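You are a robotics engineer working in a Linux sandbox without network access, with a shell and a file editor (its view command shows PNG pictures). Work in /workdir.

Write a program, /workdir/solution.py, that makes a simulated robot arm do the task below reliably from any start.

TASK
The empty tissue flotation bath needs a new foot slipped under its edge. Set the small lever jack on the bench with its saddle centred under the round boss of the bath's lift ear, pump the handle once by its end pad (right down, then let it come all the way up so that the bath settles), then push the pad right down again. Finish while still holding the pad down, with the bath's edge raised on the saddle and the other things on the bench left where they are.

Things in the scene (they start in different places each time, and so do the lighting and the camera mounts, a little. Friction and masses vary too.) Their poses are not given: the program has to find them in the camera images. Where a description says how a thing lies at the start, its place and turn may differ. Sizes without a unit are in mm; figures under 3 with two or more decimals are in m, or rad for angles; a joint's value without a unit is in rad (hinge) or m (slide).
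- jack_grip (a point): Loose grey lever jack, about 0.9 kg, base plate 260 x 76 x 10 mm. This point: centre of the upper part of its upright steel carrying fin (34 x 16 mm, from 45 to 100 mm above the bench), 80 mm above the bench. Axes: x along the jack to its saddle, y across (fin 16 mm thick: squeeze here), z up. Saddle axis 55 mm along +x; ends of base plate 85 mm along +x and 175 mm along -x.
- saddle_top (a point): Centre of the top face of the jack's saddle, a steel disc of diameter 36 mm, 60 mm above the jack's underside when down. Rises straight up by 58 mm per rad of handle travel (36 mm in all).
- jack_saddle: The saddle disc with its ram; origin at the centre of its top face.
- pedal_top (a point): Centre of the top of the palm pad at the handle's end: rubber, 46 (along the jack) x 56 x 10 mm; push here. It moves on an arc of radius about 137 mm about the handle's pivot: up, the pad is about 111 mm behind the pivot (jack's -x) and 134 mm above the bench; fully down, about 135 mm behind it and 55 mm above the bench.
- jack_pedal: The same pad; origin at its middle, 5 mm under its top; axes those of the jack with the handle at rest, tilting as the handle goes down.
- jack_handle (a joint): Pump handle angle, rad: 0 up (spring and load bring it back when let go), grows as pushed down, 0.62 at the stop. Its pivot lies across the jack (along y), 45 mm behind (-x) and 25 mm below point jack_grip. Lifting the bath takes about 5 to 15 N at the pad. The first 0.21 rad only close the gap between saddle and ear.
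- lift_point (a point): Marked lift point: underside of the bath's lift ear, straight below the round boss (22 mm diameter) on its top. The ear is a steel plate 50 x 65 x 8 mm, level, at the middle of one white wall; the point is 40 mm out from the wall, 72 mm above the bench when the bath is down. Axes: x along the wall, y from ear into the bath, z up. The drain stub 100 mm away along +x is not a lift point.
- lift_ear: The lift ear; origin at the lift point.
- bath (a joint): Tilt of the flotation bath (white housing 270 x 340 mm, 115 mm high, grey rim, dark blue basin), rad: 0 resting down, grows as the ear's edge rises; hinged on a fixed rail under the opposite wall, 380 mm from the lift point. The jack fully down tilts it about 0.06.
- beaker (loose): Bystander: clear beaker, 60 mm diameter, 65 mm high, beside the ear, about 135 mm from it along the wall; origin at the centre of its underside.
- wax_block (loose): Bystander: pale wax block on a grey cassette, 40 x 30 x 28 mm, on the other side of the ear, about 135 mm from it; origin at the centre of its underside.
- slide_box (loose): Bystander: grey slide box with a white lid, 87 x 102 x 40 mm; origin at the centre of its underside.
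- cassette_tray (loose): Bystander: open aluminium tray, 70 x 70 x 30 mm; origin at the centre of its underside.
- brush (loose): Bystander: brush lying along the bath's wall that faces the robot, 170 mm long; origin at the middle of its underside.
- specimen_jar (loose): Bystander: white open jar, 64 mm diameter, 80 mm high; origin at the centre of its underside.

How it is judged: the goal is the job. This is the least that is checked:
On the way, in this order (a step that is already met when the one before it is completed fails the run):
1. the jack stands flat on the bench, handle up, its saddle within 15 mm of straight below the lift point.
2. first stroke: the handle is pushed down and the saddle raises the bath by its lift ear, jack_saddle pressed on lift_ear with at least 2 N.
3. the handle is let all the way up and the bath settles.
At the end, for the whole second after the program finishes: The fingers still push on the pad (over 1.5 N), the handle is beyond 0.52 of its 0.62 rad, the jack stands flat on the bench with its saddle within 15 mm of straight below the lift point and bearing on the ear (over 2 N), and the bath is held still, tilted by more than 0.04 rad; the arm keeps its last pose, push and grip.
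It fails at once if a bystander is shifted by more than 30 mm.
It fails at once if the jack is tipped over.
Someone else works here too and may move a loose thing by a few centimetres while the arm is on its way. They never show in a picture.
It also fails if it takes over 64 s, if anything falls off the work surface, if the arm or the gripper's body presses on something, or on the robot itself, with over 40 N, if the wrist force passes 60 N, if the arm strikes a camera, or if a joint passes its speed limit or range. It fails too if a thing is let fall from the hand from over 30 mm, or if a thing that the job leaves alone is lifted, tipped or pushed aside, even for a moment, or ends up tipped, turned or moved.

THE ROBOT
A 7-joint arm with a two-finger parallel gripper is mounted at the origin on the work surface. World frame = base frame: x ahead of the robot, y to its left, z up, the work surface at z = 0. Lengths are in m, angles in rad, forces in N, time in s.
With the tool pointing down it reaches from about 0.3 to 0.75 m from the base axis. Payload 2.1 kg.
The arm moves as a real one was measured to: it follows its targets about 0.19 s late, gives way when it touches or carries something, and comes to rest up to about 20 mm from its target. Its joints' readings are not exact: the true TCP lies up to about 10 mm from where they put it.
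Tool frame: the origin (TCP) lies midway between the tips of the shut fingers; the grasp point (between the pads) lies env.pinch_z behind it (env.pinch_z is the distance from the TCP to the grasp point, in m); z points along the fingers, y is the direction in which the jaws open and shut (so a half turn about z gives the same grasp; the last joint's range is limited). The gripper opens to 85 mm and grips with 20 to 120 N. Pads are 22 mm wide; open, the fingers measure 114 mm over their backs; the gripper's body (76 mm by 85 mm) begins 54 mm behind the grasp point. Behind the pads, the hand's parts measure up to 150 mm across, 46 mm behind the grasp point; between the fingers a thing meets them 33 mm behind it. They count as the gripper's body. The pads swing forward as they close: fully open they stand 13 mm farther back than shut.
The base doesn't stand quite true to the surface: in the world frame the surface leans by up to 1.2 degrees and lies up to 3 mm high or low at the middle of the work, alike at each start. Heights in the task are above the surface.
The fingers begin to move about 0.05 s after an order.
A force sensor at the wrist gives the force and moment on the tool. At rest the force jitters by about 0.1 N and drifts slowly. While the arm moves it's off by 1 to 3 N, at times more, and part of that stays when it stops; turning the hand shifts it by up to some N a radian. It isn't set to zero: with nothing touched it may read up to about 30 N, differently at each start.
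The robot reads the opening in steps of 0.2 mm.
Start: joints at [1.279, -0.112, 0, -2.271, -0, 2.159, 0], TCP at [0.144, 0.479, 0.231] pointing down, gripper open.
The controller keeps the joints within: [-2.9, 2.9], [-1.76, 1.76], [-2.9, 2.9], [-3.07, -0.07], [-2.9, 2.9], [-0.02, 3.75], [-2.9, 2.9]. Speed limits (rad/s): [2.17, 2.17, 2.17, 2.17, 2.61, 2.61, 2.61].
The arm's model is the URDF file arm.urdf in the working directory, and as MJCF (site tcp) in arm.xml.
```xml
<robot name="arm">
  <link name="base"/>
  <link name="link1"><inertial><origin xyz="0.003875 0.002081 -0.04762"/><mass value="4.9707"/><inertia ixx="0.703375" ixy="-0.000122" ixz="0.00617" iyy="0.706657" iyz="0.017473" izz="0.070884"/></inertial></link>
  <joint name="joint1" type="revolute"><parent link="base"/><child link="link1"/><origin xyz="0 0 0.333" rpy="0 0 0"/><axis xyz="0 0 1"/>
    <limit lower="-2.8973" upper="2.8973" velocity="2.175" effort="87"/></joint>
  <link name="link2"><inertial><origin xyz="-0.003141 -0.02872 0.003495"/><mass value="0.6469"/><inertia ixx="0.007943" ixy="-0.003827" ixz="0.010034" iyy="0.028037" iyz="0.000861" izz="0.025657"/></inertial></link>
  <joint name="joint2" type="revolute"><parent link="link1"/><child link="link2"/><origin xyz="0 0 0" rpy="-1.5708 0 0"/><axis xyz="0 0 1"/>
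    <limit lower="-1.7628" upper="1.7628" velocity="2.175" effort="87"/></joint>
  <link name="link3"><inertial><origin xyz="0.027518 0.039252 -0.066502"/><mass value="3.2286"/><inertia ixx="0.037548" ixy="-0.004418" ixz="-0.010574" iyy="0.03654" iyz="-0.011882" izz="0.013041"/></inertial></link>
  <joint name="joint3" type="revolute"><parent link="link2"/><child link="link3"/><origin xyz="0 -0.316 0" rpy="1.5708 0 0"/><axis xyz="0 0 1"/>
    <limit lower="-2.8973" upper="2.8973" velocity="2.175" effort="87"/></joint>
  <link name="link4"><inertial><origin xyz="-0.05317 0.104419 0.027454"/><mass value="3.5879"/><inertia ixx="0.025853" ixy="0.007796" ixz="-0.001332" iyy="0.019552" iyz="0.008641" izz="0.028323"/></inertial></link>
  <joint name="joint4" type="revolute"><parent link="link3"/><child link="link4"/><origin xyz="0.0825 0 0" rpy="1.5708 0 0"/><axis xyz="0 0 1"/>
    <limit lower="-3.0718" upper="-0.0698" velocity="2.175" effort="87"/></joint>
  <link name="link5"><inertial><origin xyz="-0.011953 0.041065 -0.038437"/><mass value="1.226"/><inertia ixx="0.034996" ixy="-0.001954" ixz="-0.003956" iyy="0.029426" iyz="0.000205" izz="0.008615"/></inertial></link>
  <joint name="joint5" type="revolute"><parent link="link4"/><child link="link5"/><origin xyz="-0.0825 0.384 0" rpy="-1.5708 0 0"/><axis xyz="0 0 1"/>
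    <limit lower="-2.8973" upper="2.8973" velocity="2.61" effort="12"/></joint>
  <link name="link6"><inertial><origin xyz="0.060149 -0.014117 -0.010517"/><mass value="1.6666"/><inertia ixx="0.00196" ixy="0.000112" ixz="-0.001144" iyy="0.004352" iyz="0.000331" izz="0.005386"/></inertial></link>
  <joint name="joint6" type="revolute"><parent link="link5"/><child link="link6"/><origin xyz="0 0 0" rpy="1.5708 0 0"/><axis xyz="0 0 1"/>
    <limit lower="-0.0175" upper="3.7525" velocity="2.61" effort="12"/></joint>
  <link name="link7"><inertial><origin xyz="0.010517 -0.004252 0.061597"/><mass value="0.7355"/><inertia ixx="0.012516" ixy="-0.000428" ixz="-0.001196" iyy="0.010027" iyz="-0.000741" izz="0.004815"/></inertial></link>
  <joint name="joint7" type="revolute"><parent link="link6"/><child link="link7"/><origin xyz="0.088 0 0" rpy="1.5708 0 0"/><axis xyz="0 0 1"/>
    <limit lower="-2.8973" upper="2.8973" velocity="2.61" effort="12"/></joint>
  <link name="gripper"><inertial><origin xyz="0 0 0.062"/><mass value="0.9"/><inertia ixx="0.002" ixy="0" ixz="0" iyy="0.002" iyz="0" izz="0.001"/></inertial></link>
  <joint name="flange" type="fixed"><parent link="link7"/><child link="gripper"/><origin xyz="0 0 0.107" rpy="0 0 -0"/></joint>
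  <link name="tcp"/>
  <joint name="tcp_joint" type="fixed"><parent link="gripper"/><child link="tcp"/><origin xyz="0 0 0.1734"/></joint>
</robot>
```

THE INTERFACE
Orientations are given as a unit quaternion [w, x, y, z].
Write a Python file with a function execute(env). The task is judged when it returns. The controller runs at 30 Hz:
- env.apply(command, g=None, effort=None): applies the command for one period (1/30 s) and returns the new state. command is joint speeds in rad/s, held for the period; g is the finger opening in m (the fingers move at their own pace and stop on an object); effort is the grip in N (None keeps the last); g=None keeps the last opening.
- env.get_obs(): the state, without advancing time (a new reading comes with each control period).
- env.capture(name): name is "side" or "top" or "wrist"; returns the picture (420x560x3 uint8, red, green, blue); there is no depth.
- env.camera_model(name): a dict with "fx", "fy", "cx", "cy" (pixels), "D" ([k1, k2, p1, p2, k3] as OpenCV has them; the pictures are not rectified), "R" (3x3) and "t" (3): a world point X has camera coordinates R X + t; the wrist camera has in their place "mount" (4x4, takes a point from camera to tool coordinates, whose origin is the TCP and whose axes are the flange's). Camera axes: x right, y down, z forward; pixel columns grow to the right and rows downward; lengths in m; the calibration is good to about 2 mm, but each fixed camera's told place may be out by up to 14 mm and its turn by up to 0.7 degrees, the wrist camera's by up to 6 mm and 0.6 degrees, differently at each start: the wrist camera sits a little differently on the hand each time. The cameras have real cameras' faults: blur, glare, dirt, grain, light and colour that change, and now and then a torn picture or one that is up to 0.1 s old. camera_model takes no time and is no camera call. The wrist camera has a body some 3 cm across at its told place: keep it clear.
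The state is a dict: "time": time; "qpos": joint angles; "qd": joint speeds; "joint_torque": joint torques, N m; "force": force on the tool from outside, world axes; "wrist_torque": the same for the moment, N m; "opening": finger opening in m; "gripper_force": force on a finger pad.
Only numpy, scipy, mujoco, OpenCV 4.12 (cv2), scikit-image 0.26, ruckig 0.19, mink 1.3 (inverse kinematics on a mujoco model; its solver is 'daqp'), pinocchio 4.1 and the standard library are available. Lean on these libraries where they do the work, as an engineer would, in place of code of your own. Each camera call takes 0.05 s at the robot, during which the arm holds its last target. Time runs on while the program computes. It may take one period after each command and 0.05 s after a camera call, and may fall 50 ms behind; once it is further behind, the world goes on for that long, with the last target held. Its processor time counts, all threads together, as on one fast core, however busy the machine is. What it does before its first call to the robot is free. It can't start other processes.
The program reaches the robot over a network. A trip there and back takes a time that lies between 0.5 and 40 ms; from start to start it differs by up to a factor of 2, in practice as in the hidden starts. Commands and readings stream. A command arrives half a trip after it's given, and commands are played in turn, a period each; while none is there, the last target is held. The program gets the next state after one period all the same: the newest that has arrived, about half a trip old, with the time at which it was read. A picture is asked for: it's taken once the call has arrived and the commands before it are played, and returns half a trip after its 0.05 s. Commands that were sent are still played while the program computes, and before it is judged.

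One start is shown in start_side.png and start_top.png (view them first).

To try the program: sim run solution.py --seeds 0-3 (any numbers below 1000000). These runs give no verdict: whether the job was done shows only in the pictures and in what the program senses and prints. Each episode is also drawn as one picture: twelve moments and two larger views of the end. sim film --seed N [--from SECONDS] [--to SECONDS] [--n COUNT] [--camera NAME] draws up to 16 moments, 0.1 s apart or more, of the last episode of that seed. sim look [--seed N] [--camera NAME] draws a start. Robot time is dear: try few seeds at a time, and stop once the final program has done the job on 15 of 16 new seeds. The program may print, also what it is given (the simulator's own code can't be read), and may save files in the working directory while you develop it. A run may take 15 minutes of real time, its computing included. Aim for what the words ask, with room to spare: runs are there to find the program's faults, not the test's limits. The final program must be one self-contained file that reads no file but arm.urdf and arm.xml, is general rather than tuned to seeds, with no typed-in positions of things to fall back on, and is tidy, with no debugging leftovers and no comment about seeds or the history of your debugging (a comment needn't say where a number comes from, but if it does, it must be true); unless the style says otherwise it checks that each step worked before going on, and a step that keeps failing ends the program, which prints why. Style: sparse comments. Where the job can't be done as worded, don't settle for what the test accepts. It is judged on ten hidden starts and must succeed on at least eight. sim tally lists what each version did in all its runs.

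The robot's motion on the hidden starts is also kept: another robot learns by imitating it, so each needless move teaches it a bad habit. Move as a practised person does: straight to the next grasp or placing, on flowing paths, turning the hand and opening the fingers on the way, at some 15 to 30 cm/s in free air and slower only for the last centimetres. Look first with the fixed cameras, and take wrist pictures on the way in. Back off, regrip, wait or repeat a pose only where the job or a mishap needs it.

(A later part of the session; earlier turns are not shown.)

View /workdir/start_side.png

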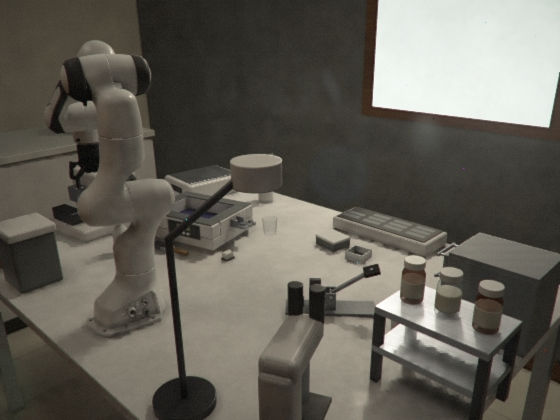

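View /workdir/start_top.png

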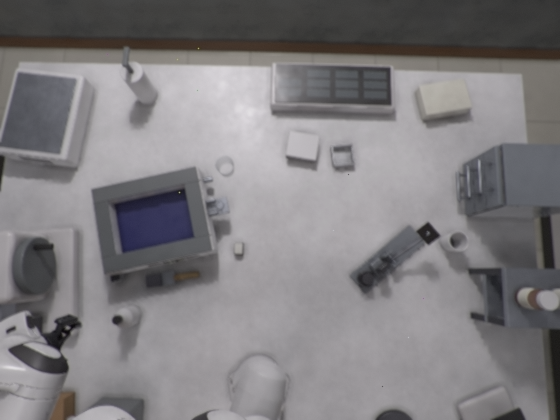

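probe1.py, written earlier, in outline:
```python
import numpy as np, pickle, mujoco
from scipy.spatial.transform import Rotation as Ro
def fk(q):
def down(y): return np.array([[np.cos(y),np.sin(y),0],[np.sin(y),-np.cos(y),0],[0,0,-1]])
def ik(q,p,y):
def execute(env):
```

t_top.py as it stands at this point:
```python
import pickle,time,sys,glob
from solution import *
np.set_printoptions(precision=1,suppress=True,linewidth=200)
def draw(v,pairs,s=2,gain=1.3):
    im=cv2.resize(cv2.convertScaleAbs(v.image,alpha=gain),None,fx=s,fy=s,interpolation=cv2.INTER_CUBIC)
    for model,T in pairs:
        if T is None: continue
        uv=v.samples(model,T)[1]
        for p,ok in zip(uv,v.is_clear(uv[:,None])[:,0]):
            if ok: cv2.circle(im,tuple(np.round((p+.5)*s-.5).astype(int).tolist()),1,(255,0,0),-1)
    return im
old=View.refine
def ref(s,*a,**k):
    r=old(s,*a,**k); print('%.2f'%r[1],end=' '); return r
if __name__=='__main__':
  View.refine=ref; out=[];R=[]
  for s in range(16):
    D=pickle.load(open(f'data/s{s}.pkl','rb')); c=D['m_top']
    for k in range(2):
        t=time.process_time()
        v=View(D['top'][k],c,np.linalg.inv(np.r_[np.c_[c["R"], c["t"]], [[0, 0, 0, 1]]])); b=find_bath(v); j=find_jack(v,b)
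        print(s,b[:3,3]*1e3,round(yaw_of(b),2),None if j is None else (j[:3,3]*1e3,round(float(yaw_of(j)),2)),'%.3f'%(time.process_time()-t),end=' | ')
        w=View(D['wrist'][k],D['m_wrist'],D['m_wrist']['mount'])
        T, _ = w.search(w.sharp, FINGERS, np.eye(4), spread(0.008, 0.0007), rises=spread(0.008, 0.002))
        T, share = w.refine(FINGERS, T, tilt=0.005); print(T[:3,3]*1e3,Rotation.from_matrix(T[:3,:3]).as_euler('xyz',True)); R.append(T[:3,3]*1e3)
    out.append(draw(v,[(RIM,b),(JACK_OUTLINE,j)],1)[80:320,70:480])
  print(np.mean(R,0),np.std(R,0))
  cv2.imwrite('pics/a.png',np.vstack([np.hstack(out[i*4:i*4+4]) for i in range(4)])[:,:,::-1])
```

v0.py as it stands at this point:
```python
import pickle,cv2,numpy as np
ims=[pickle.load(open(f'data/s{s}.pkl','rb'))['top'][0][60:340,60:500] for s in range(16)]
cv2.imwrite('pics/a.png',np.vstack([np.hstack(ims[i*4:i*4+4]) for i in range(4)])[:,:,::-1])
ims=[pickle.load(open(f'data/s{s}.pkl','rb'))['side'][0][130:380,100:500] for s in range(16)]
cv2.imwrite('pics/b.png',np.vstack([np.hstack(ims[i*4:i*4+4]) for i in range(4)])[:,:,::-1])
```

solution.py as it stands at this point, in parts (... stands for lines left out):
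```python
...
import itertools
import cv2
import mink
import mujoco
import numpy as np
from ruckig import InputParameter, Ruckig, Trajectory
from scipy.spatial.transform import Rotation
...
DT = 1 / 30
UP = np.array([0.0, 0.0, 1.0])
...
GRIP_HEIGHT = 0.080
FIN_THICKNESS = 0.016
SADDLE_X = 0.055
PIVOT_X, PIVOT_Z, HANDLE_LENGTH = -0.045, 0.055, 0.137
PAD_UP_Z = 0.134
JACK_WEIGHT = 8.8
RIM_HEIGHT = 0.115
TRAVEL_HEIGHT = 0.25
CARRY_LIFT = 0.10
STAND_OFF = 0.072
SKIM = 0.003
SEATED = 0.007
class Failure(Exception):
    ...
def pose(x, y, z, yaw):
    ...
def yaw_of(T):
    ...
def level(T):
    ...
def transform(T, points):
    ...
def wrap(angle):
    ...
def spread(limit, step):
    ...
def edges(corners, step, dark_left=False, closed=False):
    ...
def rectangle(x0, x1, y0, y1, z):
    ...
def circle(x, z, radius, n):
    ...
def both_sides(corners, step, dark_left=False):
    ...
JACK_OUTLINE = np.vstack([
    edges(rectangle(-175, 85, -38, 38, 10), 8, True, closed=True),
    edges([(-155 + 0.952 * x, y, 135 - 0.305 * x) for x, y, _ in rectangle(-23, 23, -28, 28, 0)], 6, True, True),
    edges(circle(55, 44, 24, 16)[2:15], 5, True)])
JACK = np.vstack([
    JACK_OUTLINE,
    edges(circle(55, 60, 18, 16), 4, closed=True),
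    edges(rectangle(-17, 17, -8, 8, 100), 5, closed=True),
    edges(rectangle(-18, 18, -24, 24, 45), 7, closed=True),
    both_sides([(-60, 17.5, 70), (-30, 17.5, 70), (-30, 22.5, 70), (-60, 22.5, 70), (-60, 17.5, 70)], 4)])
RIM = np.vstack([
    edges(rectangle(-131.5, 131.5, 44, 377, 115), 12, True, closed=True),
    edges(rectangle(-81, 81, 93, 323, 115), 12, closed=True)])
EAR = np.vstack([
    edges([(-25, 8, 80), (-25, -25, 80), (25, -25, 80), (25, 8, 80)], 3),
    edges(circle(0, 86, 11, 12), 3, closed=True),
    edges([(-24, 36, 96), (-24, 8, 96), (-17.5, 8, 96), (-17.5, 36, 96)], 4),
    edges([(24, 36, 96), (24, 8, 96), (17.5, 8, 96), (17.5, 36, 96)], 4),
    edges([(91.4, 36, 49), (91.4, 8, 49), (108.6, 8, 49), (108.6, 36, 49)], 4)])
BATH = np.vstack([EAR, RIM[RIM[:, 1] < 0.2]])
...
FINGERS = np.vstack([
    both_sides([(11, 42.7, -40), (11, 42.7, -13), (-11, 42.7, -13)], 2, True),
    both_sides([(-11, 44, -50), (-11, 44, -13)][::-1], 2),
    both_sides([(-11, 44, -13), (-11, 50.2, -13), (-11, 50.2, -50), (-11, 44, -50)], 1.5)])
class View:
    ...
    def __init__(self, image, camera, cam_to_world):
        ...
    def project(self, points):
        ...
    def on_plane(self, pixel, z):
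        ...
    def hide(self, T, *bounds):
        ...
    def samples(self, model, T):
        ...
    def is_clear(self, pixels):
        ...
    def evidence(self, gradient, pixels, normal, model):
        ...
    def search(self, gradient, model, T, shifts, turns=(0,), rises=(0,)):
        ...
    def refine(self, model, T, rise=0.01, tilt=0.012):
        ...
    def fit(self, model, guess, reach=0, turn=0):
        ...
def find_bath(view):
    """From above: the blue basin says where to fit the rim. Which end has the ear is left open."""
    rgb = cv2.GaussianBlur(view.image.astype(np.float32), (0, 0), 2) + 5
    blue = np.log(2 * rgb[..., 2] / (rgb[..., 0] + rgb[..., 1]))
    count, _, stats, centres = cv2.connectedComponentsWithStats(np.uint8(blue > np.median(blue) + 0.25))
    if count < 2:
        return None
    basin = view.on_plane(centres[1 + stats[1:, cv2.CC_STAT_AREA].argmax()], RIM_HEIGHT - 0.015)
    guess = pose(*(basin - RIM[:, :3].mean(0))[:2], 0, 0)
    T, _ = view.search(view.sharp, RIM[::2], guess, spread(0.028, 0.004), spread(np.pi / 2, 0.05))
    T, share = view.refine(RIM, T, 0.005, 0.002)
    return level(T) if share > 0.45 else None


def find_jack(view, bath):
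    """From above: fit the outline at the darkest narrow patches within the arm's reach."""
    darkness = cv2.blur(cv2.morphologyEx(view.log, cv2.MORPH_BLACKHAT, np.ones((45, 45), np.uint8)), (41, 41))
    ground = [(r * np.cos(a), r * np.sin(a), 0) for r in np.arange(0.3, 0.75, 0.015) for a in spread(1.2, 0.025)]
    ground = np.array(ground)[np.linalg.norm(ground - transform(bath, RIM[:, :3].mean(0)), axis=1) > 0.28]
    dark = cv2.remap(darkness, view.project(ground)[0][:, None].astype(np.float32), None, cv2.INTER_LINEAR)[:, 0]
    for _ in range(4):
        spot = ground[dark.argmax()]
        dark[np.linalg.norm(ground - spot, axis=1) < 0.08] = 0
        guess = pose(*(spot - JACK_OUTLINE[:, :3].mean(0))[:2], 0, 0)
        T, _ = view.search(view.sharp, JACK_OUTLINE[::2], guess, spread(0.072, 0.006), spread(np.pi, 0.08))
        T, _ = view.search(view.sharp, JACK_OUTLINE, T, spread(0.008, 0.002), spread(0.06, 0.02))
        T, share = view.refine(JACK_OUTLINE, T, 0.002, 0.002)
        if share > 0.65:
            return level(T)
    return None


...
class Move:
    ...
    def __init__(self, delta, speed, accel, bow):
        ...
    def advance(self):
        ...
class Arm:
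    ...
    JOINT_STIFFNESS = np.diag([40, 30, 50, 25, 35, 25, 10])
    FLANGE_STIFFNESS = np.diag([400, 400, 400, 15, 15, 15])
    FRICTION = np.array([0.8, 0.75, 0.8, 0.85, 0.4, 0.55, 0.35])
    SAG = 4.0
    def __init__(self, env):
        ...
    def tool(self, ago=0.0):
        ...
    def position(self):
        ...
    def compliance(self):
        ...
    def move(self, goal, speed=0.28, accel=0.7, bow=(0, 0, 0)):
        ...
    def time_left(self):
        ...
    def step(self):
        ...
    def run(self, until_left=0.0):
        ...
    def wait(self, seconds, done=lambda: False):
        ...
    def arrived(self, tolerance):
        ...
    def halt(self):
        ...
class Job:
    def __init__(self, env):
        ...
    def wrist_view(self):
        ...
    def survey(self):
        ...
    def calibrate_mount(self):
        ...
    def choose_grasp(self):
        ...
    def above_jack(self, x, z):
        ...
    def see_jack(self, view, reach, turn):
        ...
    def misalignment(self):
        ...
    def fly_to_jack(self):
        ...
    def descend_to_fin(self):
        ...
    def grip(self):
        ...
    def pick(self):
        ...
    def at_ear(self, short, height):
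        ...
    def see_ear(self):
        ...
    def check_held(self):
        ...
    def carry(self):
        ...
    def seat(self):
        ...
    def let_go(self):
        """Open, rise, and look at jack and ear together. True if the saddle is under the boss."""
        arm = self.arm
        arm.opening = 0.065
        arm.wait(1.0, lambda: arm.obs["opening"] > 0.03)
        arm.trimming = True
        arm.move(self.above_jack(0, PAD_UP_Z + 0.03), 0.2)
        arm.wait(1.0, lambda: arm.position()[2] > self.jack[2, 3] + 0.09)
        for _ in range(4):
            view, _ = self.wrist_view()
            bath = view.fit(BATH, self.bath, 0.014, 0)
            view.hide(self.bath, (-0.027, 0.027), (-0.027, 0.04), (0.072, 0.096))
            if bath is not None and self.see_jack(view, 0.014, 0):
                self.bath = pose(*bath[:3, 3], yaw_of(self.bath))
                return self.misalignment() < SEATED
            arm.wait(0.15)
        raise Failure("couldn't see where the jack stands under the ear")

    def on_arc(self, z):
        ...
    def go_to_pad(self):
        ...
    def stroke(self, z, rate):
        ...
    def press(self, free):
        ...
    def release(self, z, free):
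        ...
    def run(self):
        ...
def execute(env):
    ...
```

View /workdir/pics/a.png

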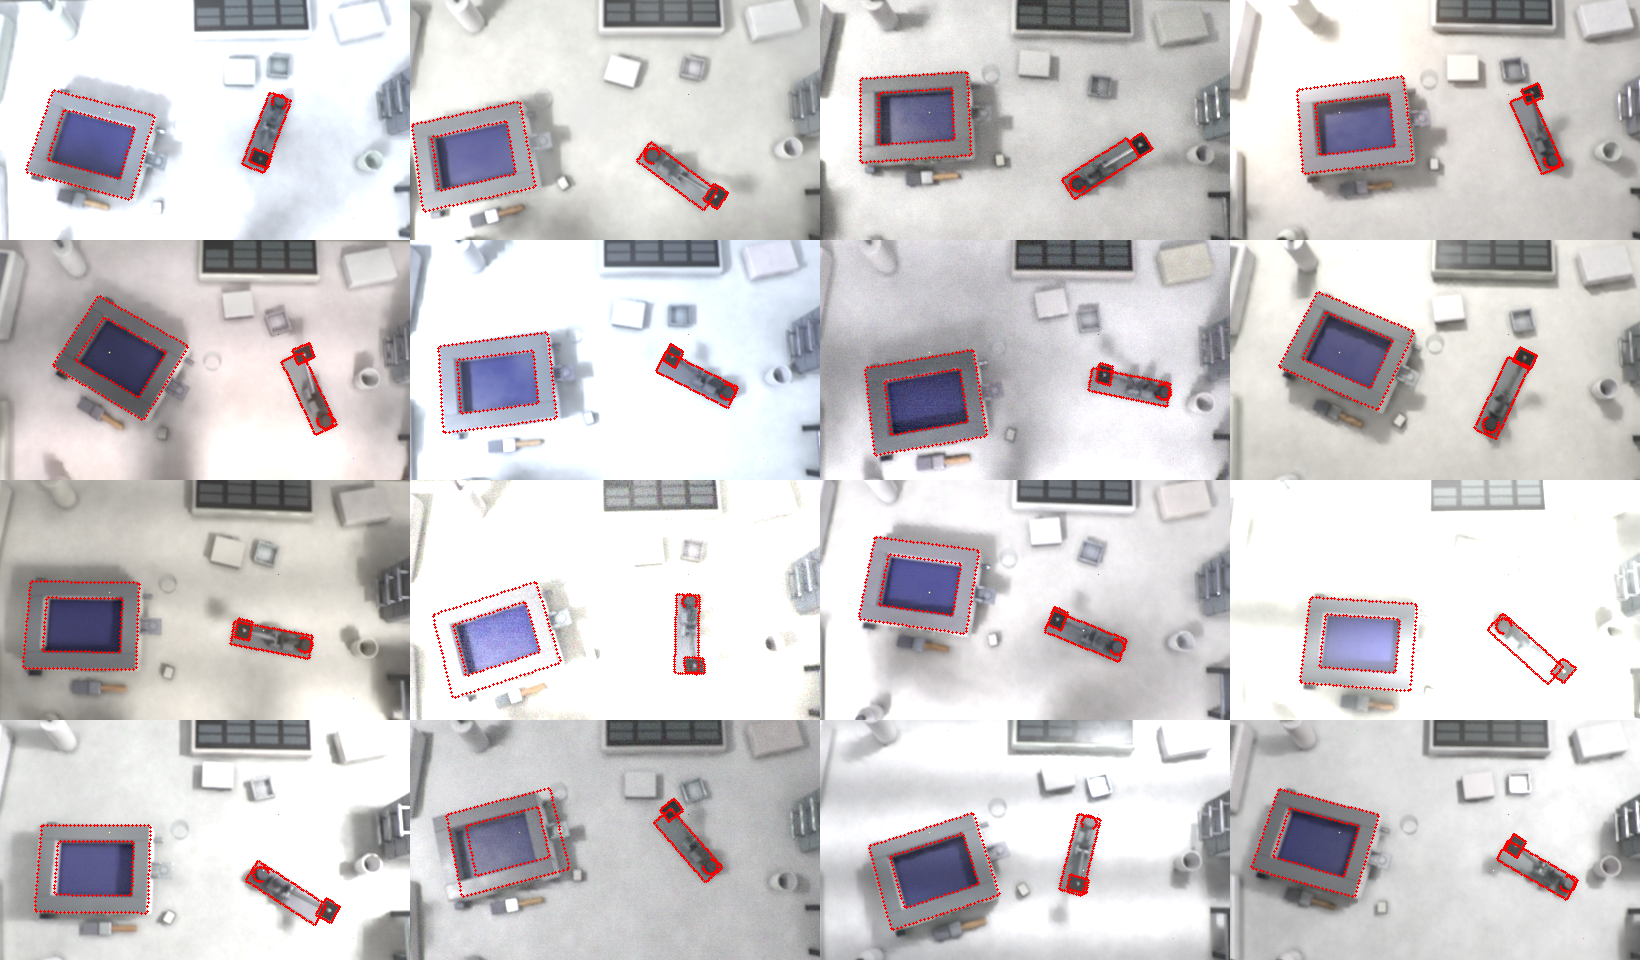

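```bash
cd /workdir; python - <<'E'
s=open('solution.py').read()
s=s.replace("""    count, _, stats, centres = cv2.connectedComponentsWithStats(np.uint8(blue > np.median(blue) + 0.25))
""","""    blue -= np.median(blue)
    count, _, stats, centres = cv2.connectedComponentsWithStats(np.uint8(blue > 0.4 * np.quantile(blue, 0.992)))
""")
s=s.replace("""    T, _ = view.search(view.sharp, RIM[::2], guess, spread(0.028, 0.004), spread(np.pi / 2, 0.05))
""","""    T, _ = view.search(view.sharp, RIM[::2], guess, spread(0.06, 0.005), spread(np.pi / 2, 0.05))
""").replace("if share > 0.45 else None\n\n\ndef find_jack","if share > 0.58 else None\n\n\ndef find_jack").replace("    for _ in range(4):\n        spot","    for _ in range(6):\n        spot")
open('solution.py','w').write(s)
E
export OMP_NUM_THREADS=1 OPENBLAS_NUM_THREADS=1; python t_top.py | cut -c1-45 | awk 'NR%2'
cat > rec.py <<'E'

import pickle as _pk, time as _tm, traceback as _tb
np.set_printoptions(precision=1,suppress=True,linewidth=200)
_R=dict(steps=[],fits=[],ev=[],top=[])
def _hook():
    step=Arm.step
    def s(a):
        step(a); _R['steps'].append((a.obs,a.ref.copy(),a.target.copy(),a.trim.copy(),a.lift,a.expected.copy()))
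    Arm.step=s
    refine=View.refine
    def r(v,*a,**k):
        o=refine(v,*a,**k); v.last=o; return o
    View.refine=r
    fit=View.fit
    def f(v,model,guess,reach=0,turn=0):
        v.last=None; t=_tm.process_time(); o=fit(v,model,guess,reach,turn)
        _R['fits'].append(dict(img=v.image,clear=v.clear.copy(),c2w=np.linalg.inv(v.world_to_cam),name='jack' if model is JACK else 'bath',guess=guess.copy(),reach=reach,turn=turn,out=o,last=v.last,obs=_R['job'].arm.obs,cpu=_tm.process_time()-t,phase=_R['ev'][-1][1],mount=_R['job'].mount)); return o
    View.fit=f
    for n in 'survey calibrate_mount fly_to_jack descend_to_fin grip carry seat let_go go_to_pad press release'.split():
        def w(n=n,g=getattr(Job,n)):
            def h(j,*a):
                _R['job']=j; _R['ev'].append((j.arm.obs['time'],n)); o=g(j,*a)
                if n=='let_go': _R.setdefault('mis',[]).append(transform(np.linalg.inv(j.bath),transform(j.jack,[SADDLE_X,0,0]))*1e3)
                return o
            return h
        setattr(Job,n,w())
_hook(); _ex=execute
def execute(env):
    cap=env.capture
    class E:
        def __getattr__(s,n): return getattr(env,n)
        def capture(s,n):
            i=cap(n); _R['top'].append((n,i)) if len(_R['steps'])==0 else 0; return i
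    try: _ex(E())
    except Exception: print(_tb.format_exc())
    j=_R.pop('job'); _R['cam']=j.camera; _R['camtop']=env.camera_model('top'); _R['final']=(j.jack,j.bath,j.held,j.hand_turn)
    print('A' if j.hand_turn else 'B',' '.join('%s@%.1f'%(n[:6],t) for t,n in _R['ev']),'mis',_R.get('mis'))
    _R['end']=[env.get_obs()]
    for _ in range(30): _R['end'].append(env.apply(np.zeros(7)))
    _R['endpics']=[cap(n) for n in ('side','top')]
    _pk.dump(_R,open('data/last.pkl','wb'))
E
cat > go.sh <<'E'
cat solution.py rec.py $EXTRA > dev.py
for s in "$@"; do sim run dev.py --seeds $s | grep -v '^1 run'; mv data/last.pkl data/r$s.pkl; done
E
cat > show.py <<'E'
import sys,pickle
from solution import *
from t_top import draw
from probe1 import fk
def view(R,f):
    v=View(f['img'],R['cam'],f['c2w']); v.clear=f['clear']; return v
def fits(R):
    for f in R['fits']:
        o=f['obs']; L=f['last']; sp=np.linalg.norm(fk(o['qpos']+o['qd']*.01)[:3,3]-fk(o['qpos'])[:3,3])*100
        print('%.2f %-8s %s tcp'%(o['time'],f['phase'][:8],f['name']),fk(o['qpos'])[:3,3]*1e3,'v%.2f'%sp,'guess',f['guess'][:3,3]*1e3,'->',*(() if L is None else (L[0][:3,3]*1e3,Rotation.from_matrix(L[0][:3,:3]).as_euler('xyz',True),'%.2f'%L[1])),'' if f['out'] is not None else 'REJ','%.0fms'%(f['cpu']*1e3))
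def plot(R):
    S=R['steps']; t=np.array([s[0]['time'] for s in S]); P=np.array([fk(s[0]['qpos'])[:3,3] for s in S]); E=np.array([fk(s[5])[:3,3] for s in S]); F=np.array([s[0]['force'] for s in S]); F=F-F[0]
    sp=np.r_[0,np.linalg.norm(np.diff(P,axis=0),axis=1)/np.maximum(np.diff(t),.01)]
    rows=[('speed',np.c_[sp],0,.4),('z',np.c_[P[:,2],[s[1][2] for s in S]],0.04,.27),('err',P-E,-.01,.01),('F',F,-15,35)]
    W=1700;im=np.full((1000,W,3),255,np.uint8)
    for k,(n,Y,lo,hi) in enumerate(rows):
        y=lambda v:(k*250+245-240*np.clip((v-lo)/(hi-lo),0,1))
        for g in np.linspace(lo,hi,11 if n!='speed' else 9): cv2.line(im,(0,int(y(g))),(W,int(y(g))),(225,225,225)); cv2.putText(im,'%.3g'%g,(0,int(y(g))),0,.35,(0,0,0))
        for c,col in zip(Y.T,[(0,0,255),(0,160,0),(255,0,0)]): cv2.polylines(im,[np.c_[t/t[-1]*W,y(c)].astype(np.int32)],False,col,1,cv2.LINE_AA)
        cv2.putText(im,n,(60,k*250+20),0,.6,(0,0,0))
    for tt,n in R['ev']: x=int(tt/t[-1]*W); cv2.line(im,(x,0),(x,1000),(150,150,150)); cv2.putText(im,'%s %.1f'%(n[:6],tt),(x,40),0,.4,(0,0,0))
    return im
if __name__=='__main__':
    R=pickle.load(open(f'data/r{sys.argv[1]}.pkl','rb')); fits(R)
    ims=[]
    for f in R['fits']:
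        im=draw(view(R,f),[(JACK if f['name']=='jack' else BATH,f['last'][0] if f['last'] else f['guess'])],1,110/f['img'].mean()); im[f['clear']==0]//=2; ims.append(im)
    while len(ims)%3: ims.append(ims[0]*0)
    cv2.imwrite('pics/a.png',np.vstack([np.hstack(ims[i:i+3]) for i in range(0,len(ims),3)])[:,:,::-1]); cv2.imwrite('pics/b.png',plot(R))
E
bash go.sh 12; python show.py 12
```

```text
0.83 0.99 0 [439.6 108.7  -5. ] -0.27 (array(
0.83 0.82 1 [514.6 157.   -2.1] 0.2 (array([ 
0.88 0.92 2 [602.8  72.5   3.8] 0.08 (array([
0.79 0.94 3 [562.9   0.3   0.4] 0.15 (array([
0.89 0.94 4 [473.3  39.2  -7.6] -0.52 (array(
0.90 0.94 5 [524.   87.6  -3.2] 0.11 (array([
0.97 0.92 6 [480.8  27.   -5.9] 0.19 (array([
0.84 0.94 7 [514.2  38.4  -1.3] -0.38 (array(
0.90 0.97 8 [488.2  86.4  -6.8] 0.01 (array([
0.79 0.93 9 [537.4 112.   -1.8] 0.29 (array([
0.84 0.95 10 [565.3  57.1  -8.2] -0.12 (array
0.87 0.89 11 [410.1 -16.6  -6.9] -0.08 (array
0.87 0.93 12 [479.6  72.   -5.1] -0.01 (array
0.79 0.93 13 [612.1 131.    4.9] 0.24 (array(
0.87 0.94 14 [519.7  27.1  -3.9] 0.35 (array(
0.76 0.94 15 [495.3 133.2  -0.7] -0.25 (array
[ 1.5  0.1 -1.3] [2.4 2.4 2.6]
seed 12: ran (33.75 s, 1.43 s of it while the program computed)
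  peaks (forces smoothed over 0.04 s; joint_speed as a share of its limit): {'wrist_N': 22.22, 'joint_speed': 0.28}
  printed:
    Stopped: couldn't centre the saddle under the boss
    A survey@0.0 calibr@0.0 fly_to@0.0 descen@4.0 grip@6.5 carry@7.0 seat@9.6 let_go@12.1 descen@13.0 grip@15.0 seat@15.5 let_go@17.2 descen@18.1 grip@19.7 seat@20.2 let_go@22.1 descen@23.0 grip@24.6 descen@27.4 grip@30.8 mis [array([-6.3,  6.7, -0.4]), array([ 0.4,  9.2, -0.2]), array([ 1.5, 11. , -0.3])]
seed 12 drawn, picture: /workdir/pics/film_18_12.png
2.67 fly_to_j bath tcp [344.4 114.7 238.5] v0.21 guess [479.6  72.   -5.1] -> [484.3  64.2  -0.1] [-0.5 -0.5  1.3] 0.68  36ms
2.92 fly_to_j bath tcp [357.6  78.3 239.6] v0.14 guess [479.6  72.   -5.1] -> [490.4  59.3  -7.5] [-0.2  0.1 -0.3] 0.78  32ms
3.17 fly_to_j bath tcp [368.7  47.  240.7] v0.15 guess [479.6  72.   -5.1] -> [485.8  57.5  -8.4] [-0.4 -1.1  1.4] 0.79  36ms
4.38 descend_ jack tcp [ 427.9 -189.9  244.3] v0.23 guess [ 446.1 -287.8   -2.1] -> [ 445.4 -292.8   11. ] [ 0.2 -0.8 58.3] 0.78  195ms
4.86 descend_ jack tcp [ 440.3 -248.   216. ] v0.20 guess [ 445.4 -292.8   11. ] -> [ 443.5 -296.2    2.1] [ 0.3 -0.4 58.4] 0.70  163ms
5.32 descend_ jack tcp [ 444.1 -286.9  175.7] v0.15 guess [ 443.5 -296.2    2.1] -> [ 442.4 -298.7   -3.4] [-0.3  0.3 59. ] 0.79  234ms
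6.97 grip     jack tcp [ 441.6 -298.4   55.2] v0.00 guess [ 441.6 -298.2   -3.4] -> [ 443.8 -295.8   -5.2] [-0.6  0.5 58.9] 0.85  20ms
10.35 seat     bath tcp [491.8 -46.   58.2] v0.11 guess [485.8  59.3  -7.5] -> [476.2  61.4  -5.5] [0.  0.  0.7] 0.70  15ms
10.96 seat     bath tcp [486.3  -5.1  57. ] v0.07 guess [476.2  61.4  -5.5] -> [478.5  60.3  -2.7] [-0.1 -0.4  2.8] 0.82  28ms
12.97 let_go   bath tcp [479.9   1.4 106.9] v0.23 guess [478.5  60.3  -2.7] -> [479.7  59.   -3.2] [-0.6 -0.4  2.6] 0.90  21ms
12.97 let_go   jack tcp [479.9   1.4 106.9] v0.23 guess [474.7   4.9  -3.2] -> [474.8  10.6  -3.5] [-0.4  0.3 91.6] 0.72  20ms
13.34 descend_ jack tcp [477.4   2.1 159.6] v0.02 guess [474.8  10.6  -3.5] -> [476.6  19.5  -2.1] [-0.6  0.7 91.3] 0.62  188ms
13.83 descend_ jack tcp [472.4  11.5 134.3] v0.11 guess [476.6  19.5  -2.1] -> [477.9  16.4  12.1] [-0.2 -0.1 91.2] 0.57  164ms
15.50 grip     jack tcp [476.6  16.4  68.9] v0.01 guess [475.6  16.3  12.1] -> [476.   16.2   0.8] [ 0.5  0.  91.3] 0.53  24ms
15.57 seat     bath tcp [476.7  16.5  69. ] v0.00 guess [479.7  59.   -3.2] -> [479.6  60.   -2.4] [-0.5 -0.2  2.4] 0.90  27ms
16.15 seat     bath tcp [480.5   6.8  69.8] v0.05 guess [479.6  60.   -2.4] -> [480.   59.6  -2.7] [-0.7 -0.6  2.5] 0.92  24ms
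18.10 let_go   bath tcp [487.8   4.8 111.5] v0.23 guess [480.   59.6  -2.7] -> [479.6  59.   -0.5] [-0.3 -0.2  1.6] 0.87  24ms
18.10 let_go   jack tcp [487.8   4.8 111.5] v0.23 guess [480.5   4.3   0.8] -> [481.4  13.2  -0.7] [-0.6  0.1 91.7] 0.75  28ms
18.48 descend_ jack tcp [484.3   6.2 159.9] v0.02 guess [481.4  13.2  -0.7] -> [483.1  15.9   0.5] [-0.6 -0.1 91.5] 0.60  204ms
20.18 grip     jack tcp [483.2  16.1  59.2] v0.00 guess [482.8  15.9   0.5] -> [483.1  16.5  -1.2] [ 0.1 -0.2 91.3] 0.46 REJ 24ms
20.26 seat     bath tcp [483.2  16.1  59.2] v0.00 guess [479.6  59.   -0.5] -> [479.6  60.4  -2.7] [-0.2 -0.5  2.3] 0.93  23ms
20.81 seat     bath tcp [484.5  11.6  59.6] v0.04 guess [479.6  60.4  -2.7] -> [479.6  60.6  -2.1] [-0.2 -0.3  2.7] 0.85  24ms
23.02 let_go   bath tcp [485.7   6.1 112. ] v0.25 guess [479.6  60.6  -2.1] -> [479.7  59.5  -0.3] [-0.1 -0.1  2. ] 0.91  28ms
23.02 let_go   jack tcp [485.7   6.1 112. ] v0.25 guess [481.4   6.    0.4] -> [482.3  15.6  -0.6] [ 0.2 -0.  91.4] 0.65  24ms
23.40 descend_ jack tcp [484.2   6.1 161.6] v0.01 guess [482.3  15.6  -0.6] -> [483.3  15.8   2.9] [-0.5 -0.6 91.5] 0.61  192ms
27.78 descend_ jack tcp [482.2  15.8 204. ] v0.03 guess [483.3  15.8   2.9] -> [483.2  11.1  13.4] [-0.1 -0.4 91.6] 0.57  208ms
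28.27 descend_ jack tcp [478.4  15.7 171.6] v0.12 guess [483.2  11.1  13.4] -> [482.3  -7.5   9.4] [-0.3 -0.1 91.9] 0.60  224ms
28.78 descend_ jack tcp [482.4  10.1 138.4] v0.10 guess [482.3  -7.5   9.4] -> [482.9  14.4  -1.1] [-0.5 -0.3 91.4] 0.60  192ms
29.26 descend_ jack tcp [482.8  -2.7 123.8] v0.02 guess [482.9  14.4  -1.1] -> [482.4  -9.3  -1.9] [-0.5  0.3 91.4] 0.59  209ms
29.74 descend_ jack tcp [483.3   7.8 117. ] v0.02 guess [482.4  -9.3  -1.9] -> [482.8  -6.5  -2.3] [-0.5  0.3 91.5] 0.64  216ms
31.29 grip     jack tcp [481.2  -5.8  54.7] v0.00 guess [481.   -6.6  -2.3] -> [481.4  -8.6  -1.7] [ 0.3 -0.  91.6] 0.47 REJ 24ms
```

View /workdir/pics/b.png

```bash
cd /workdir; python -c "
import cv2
a=cv2.imread('pics/a.png'); cv2.imwrite('pics/a.png',a[:420*5])"
```

View /workdir/pics/a.png

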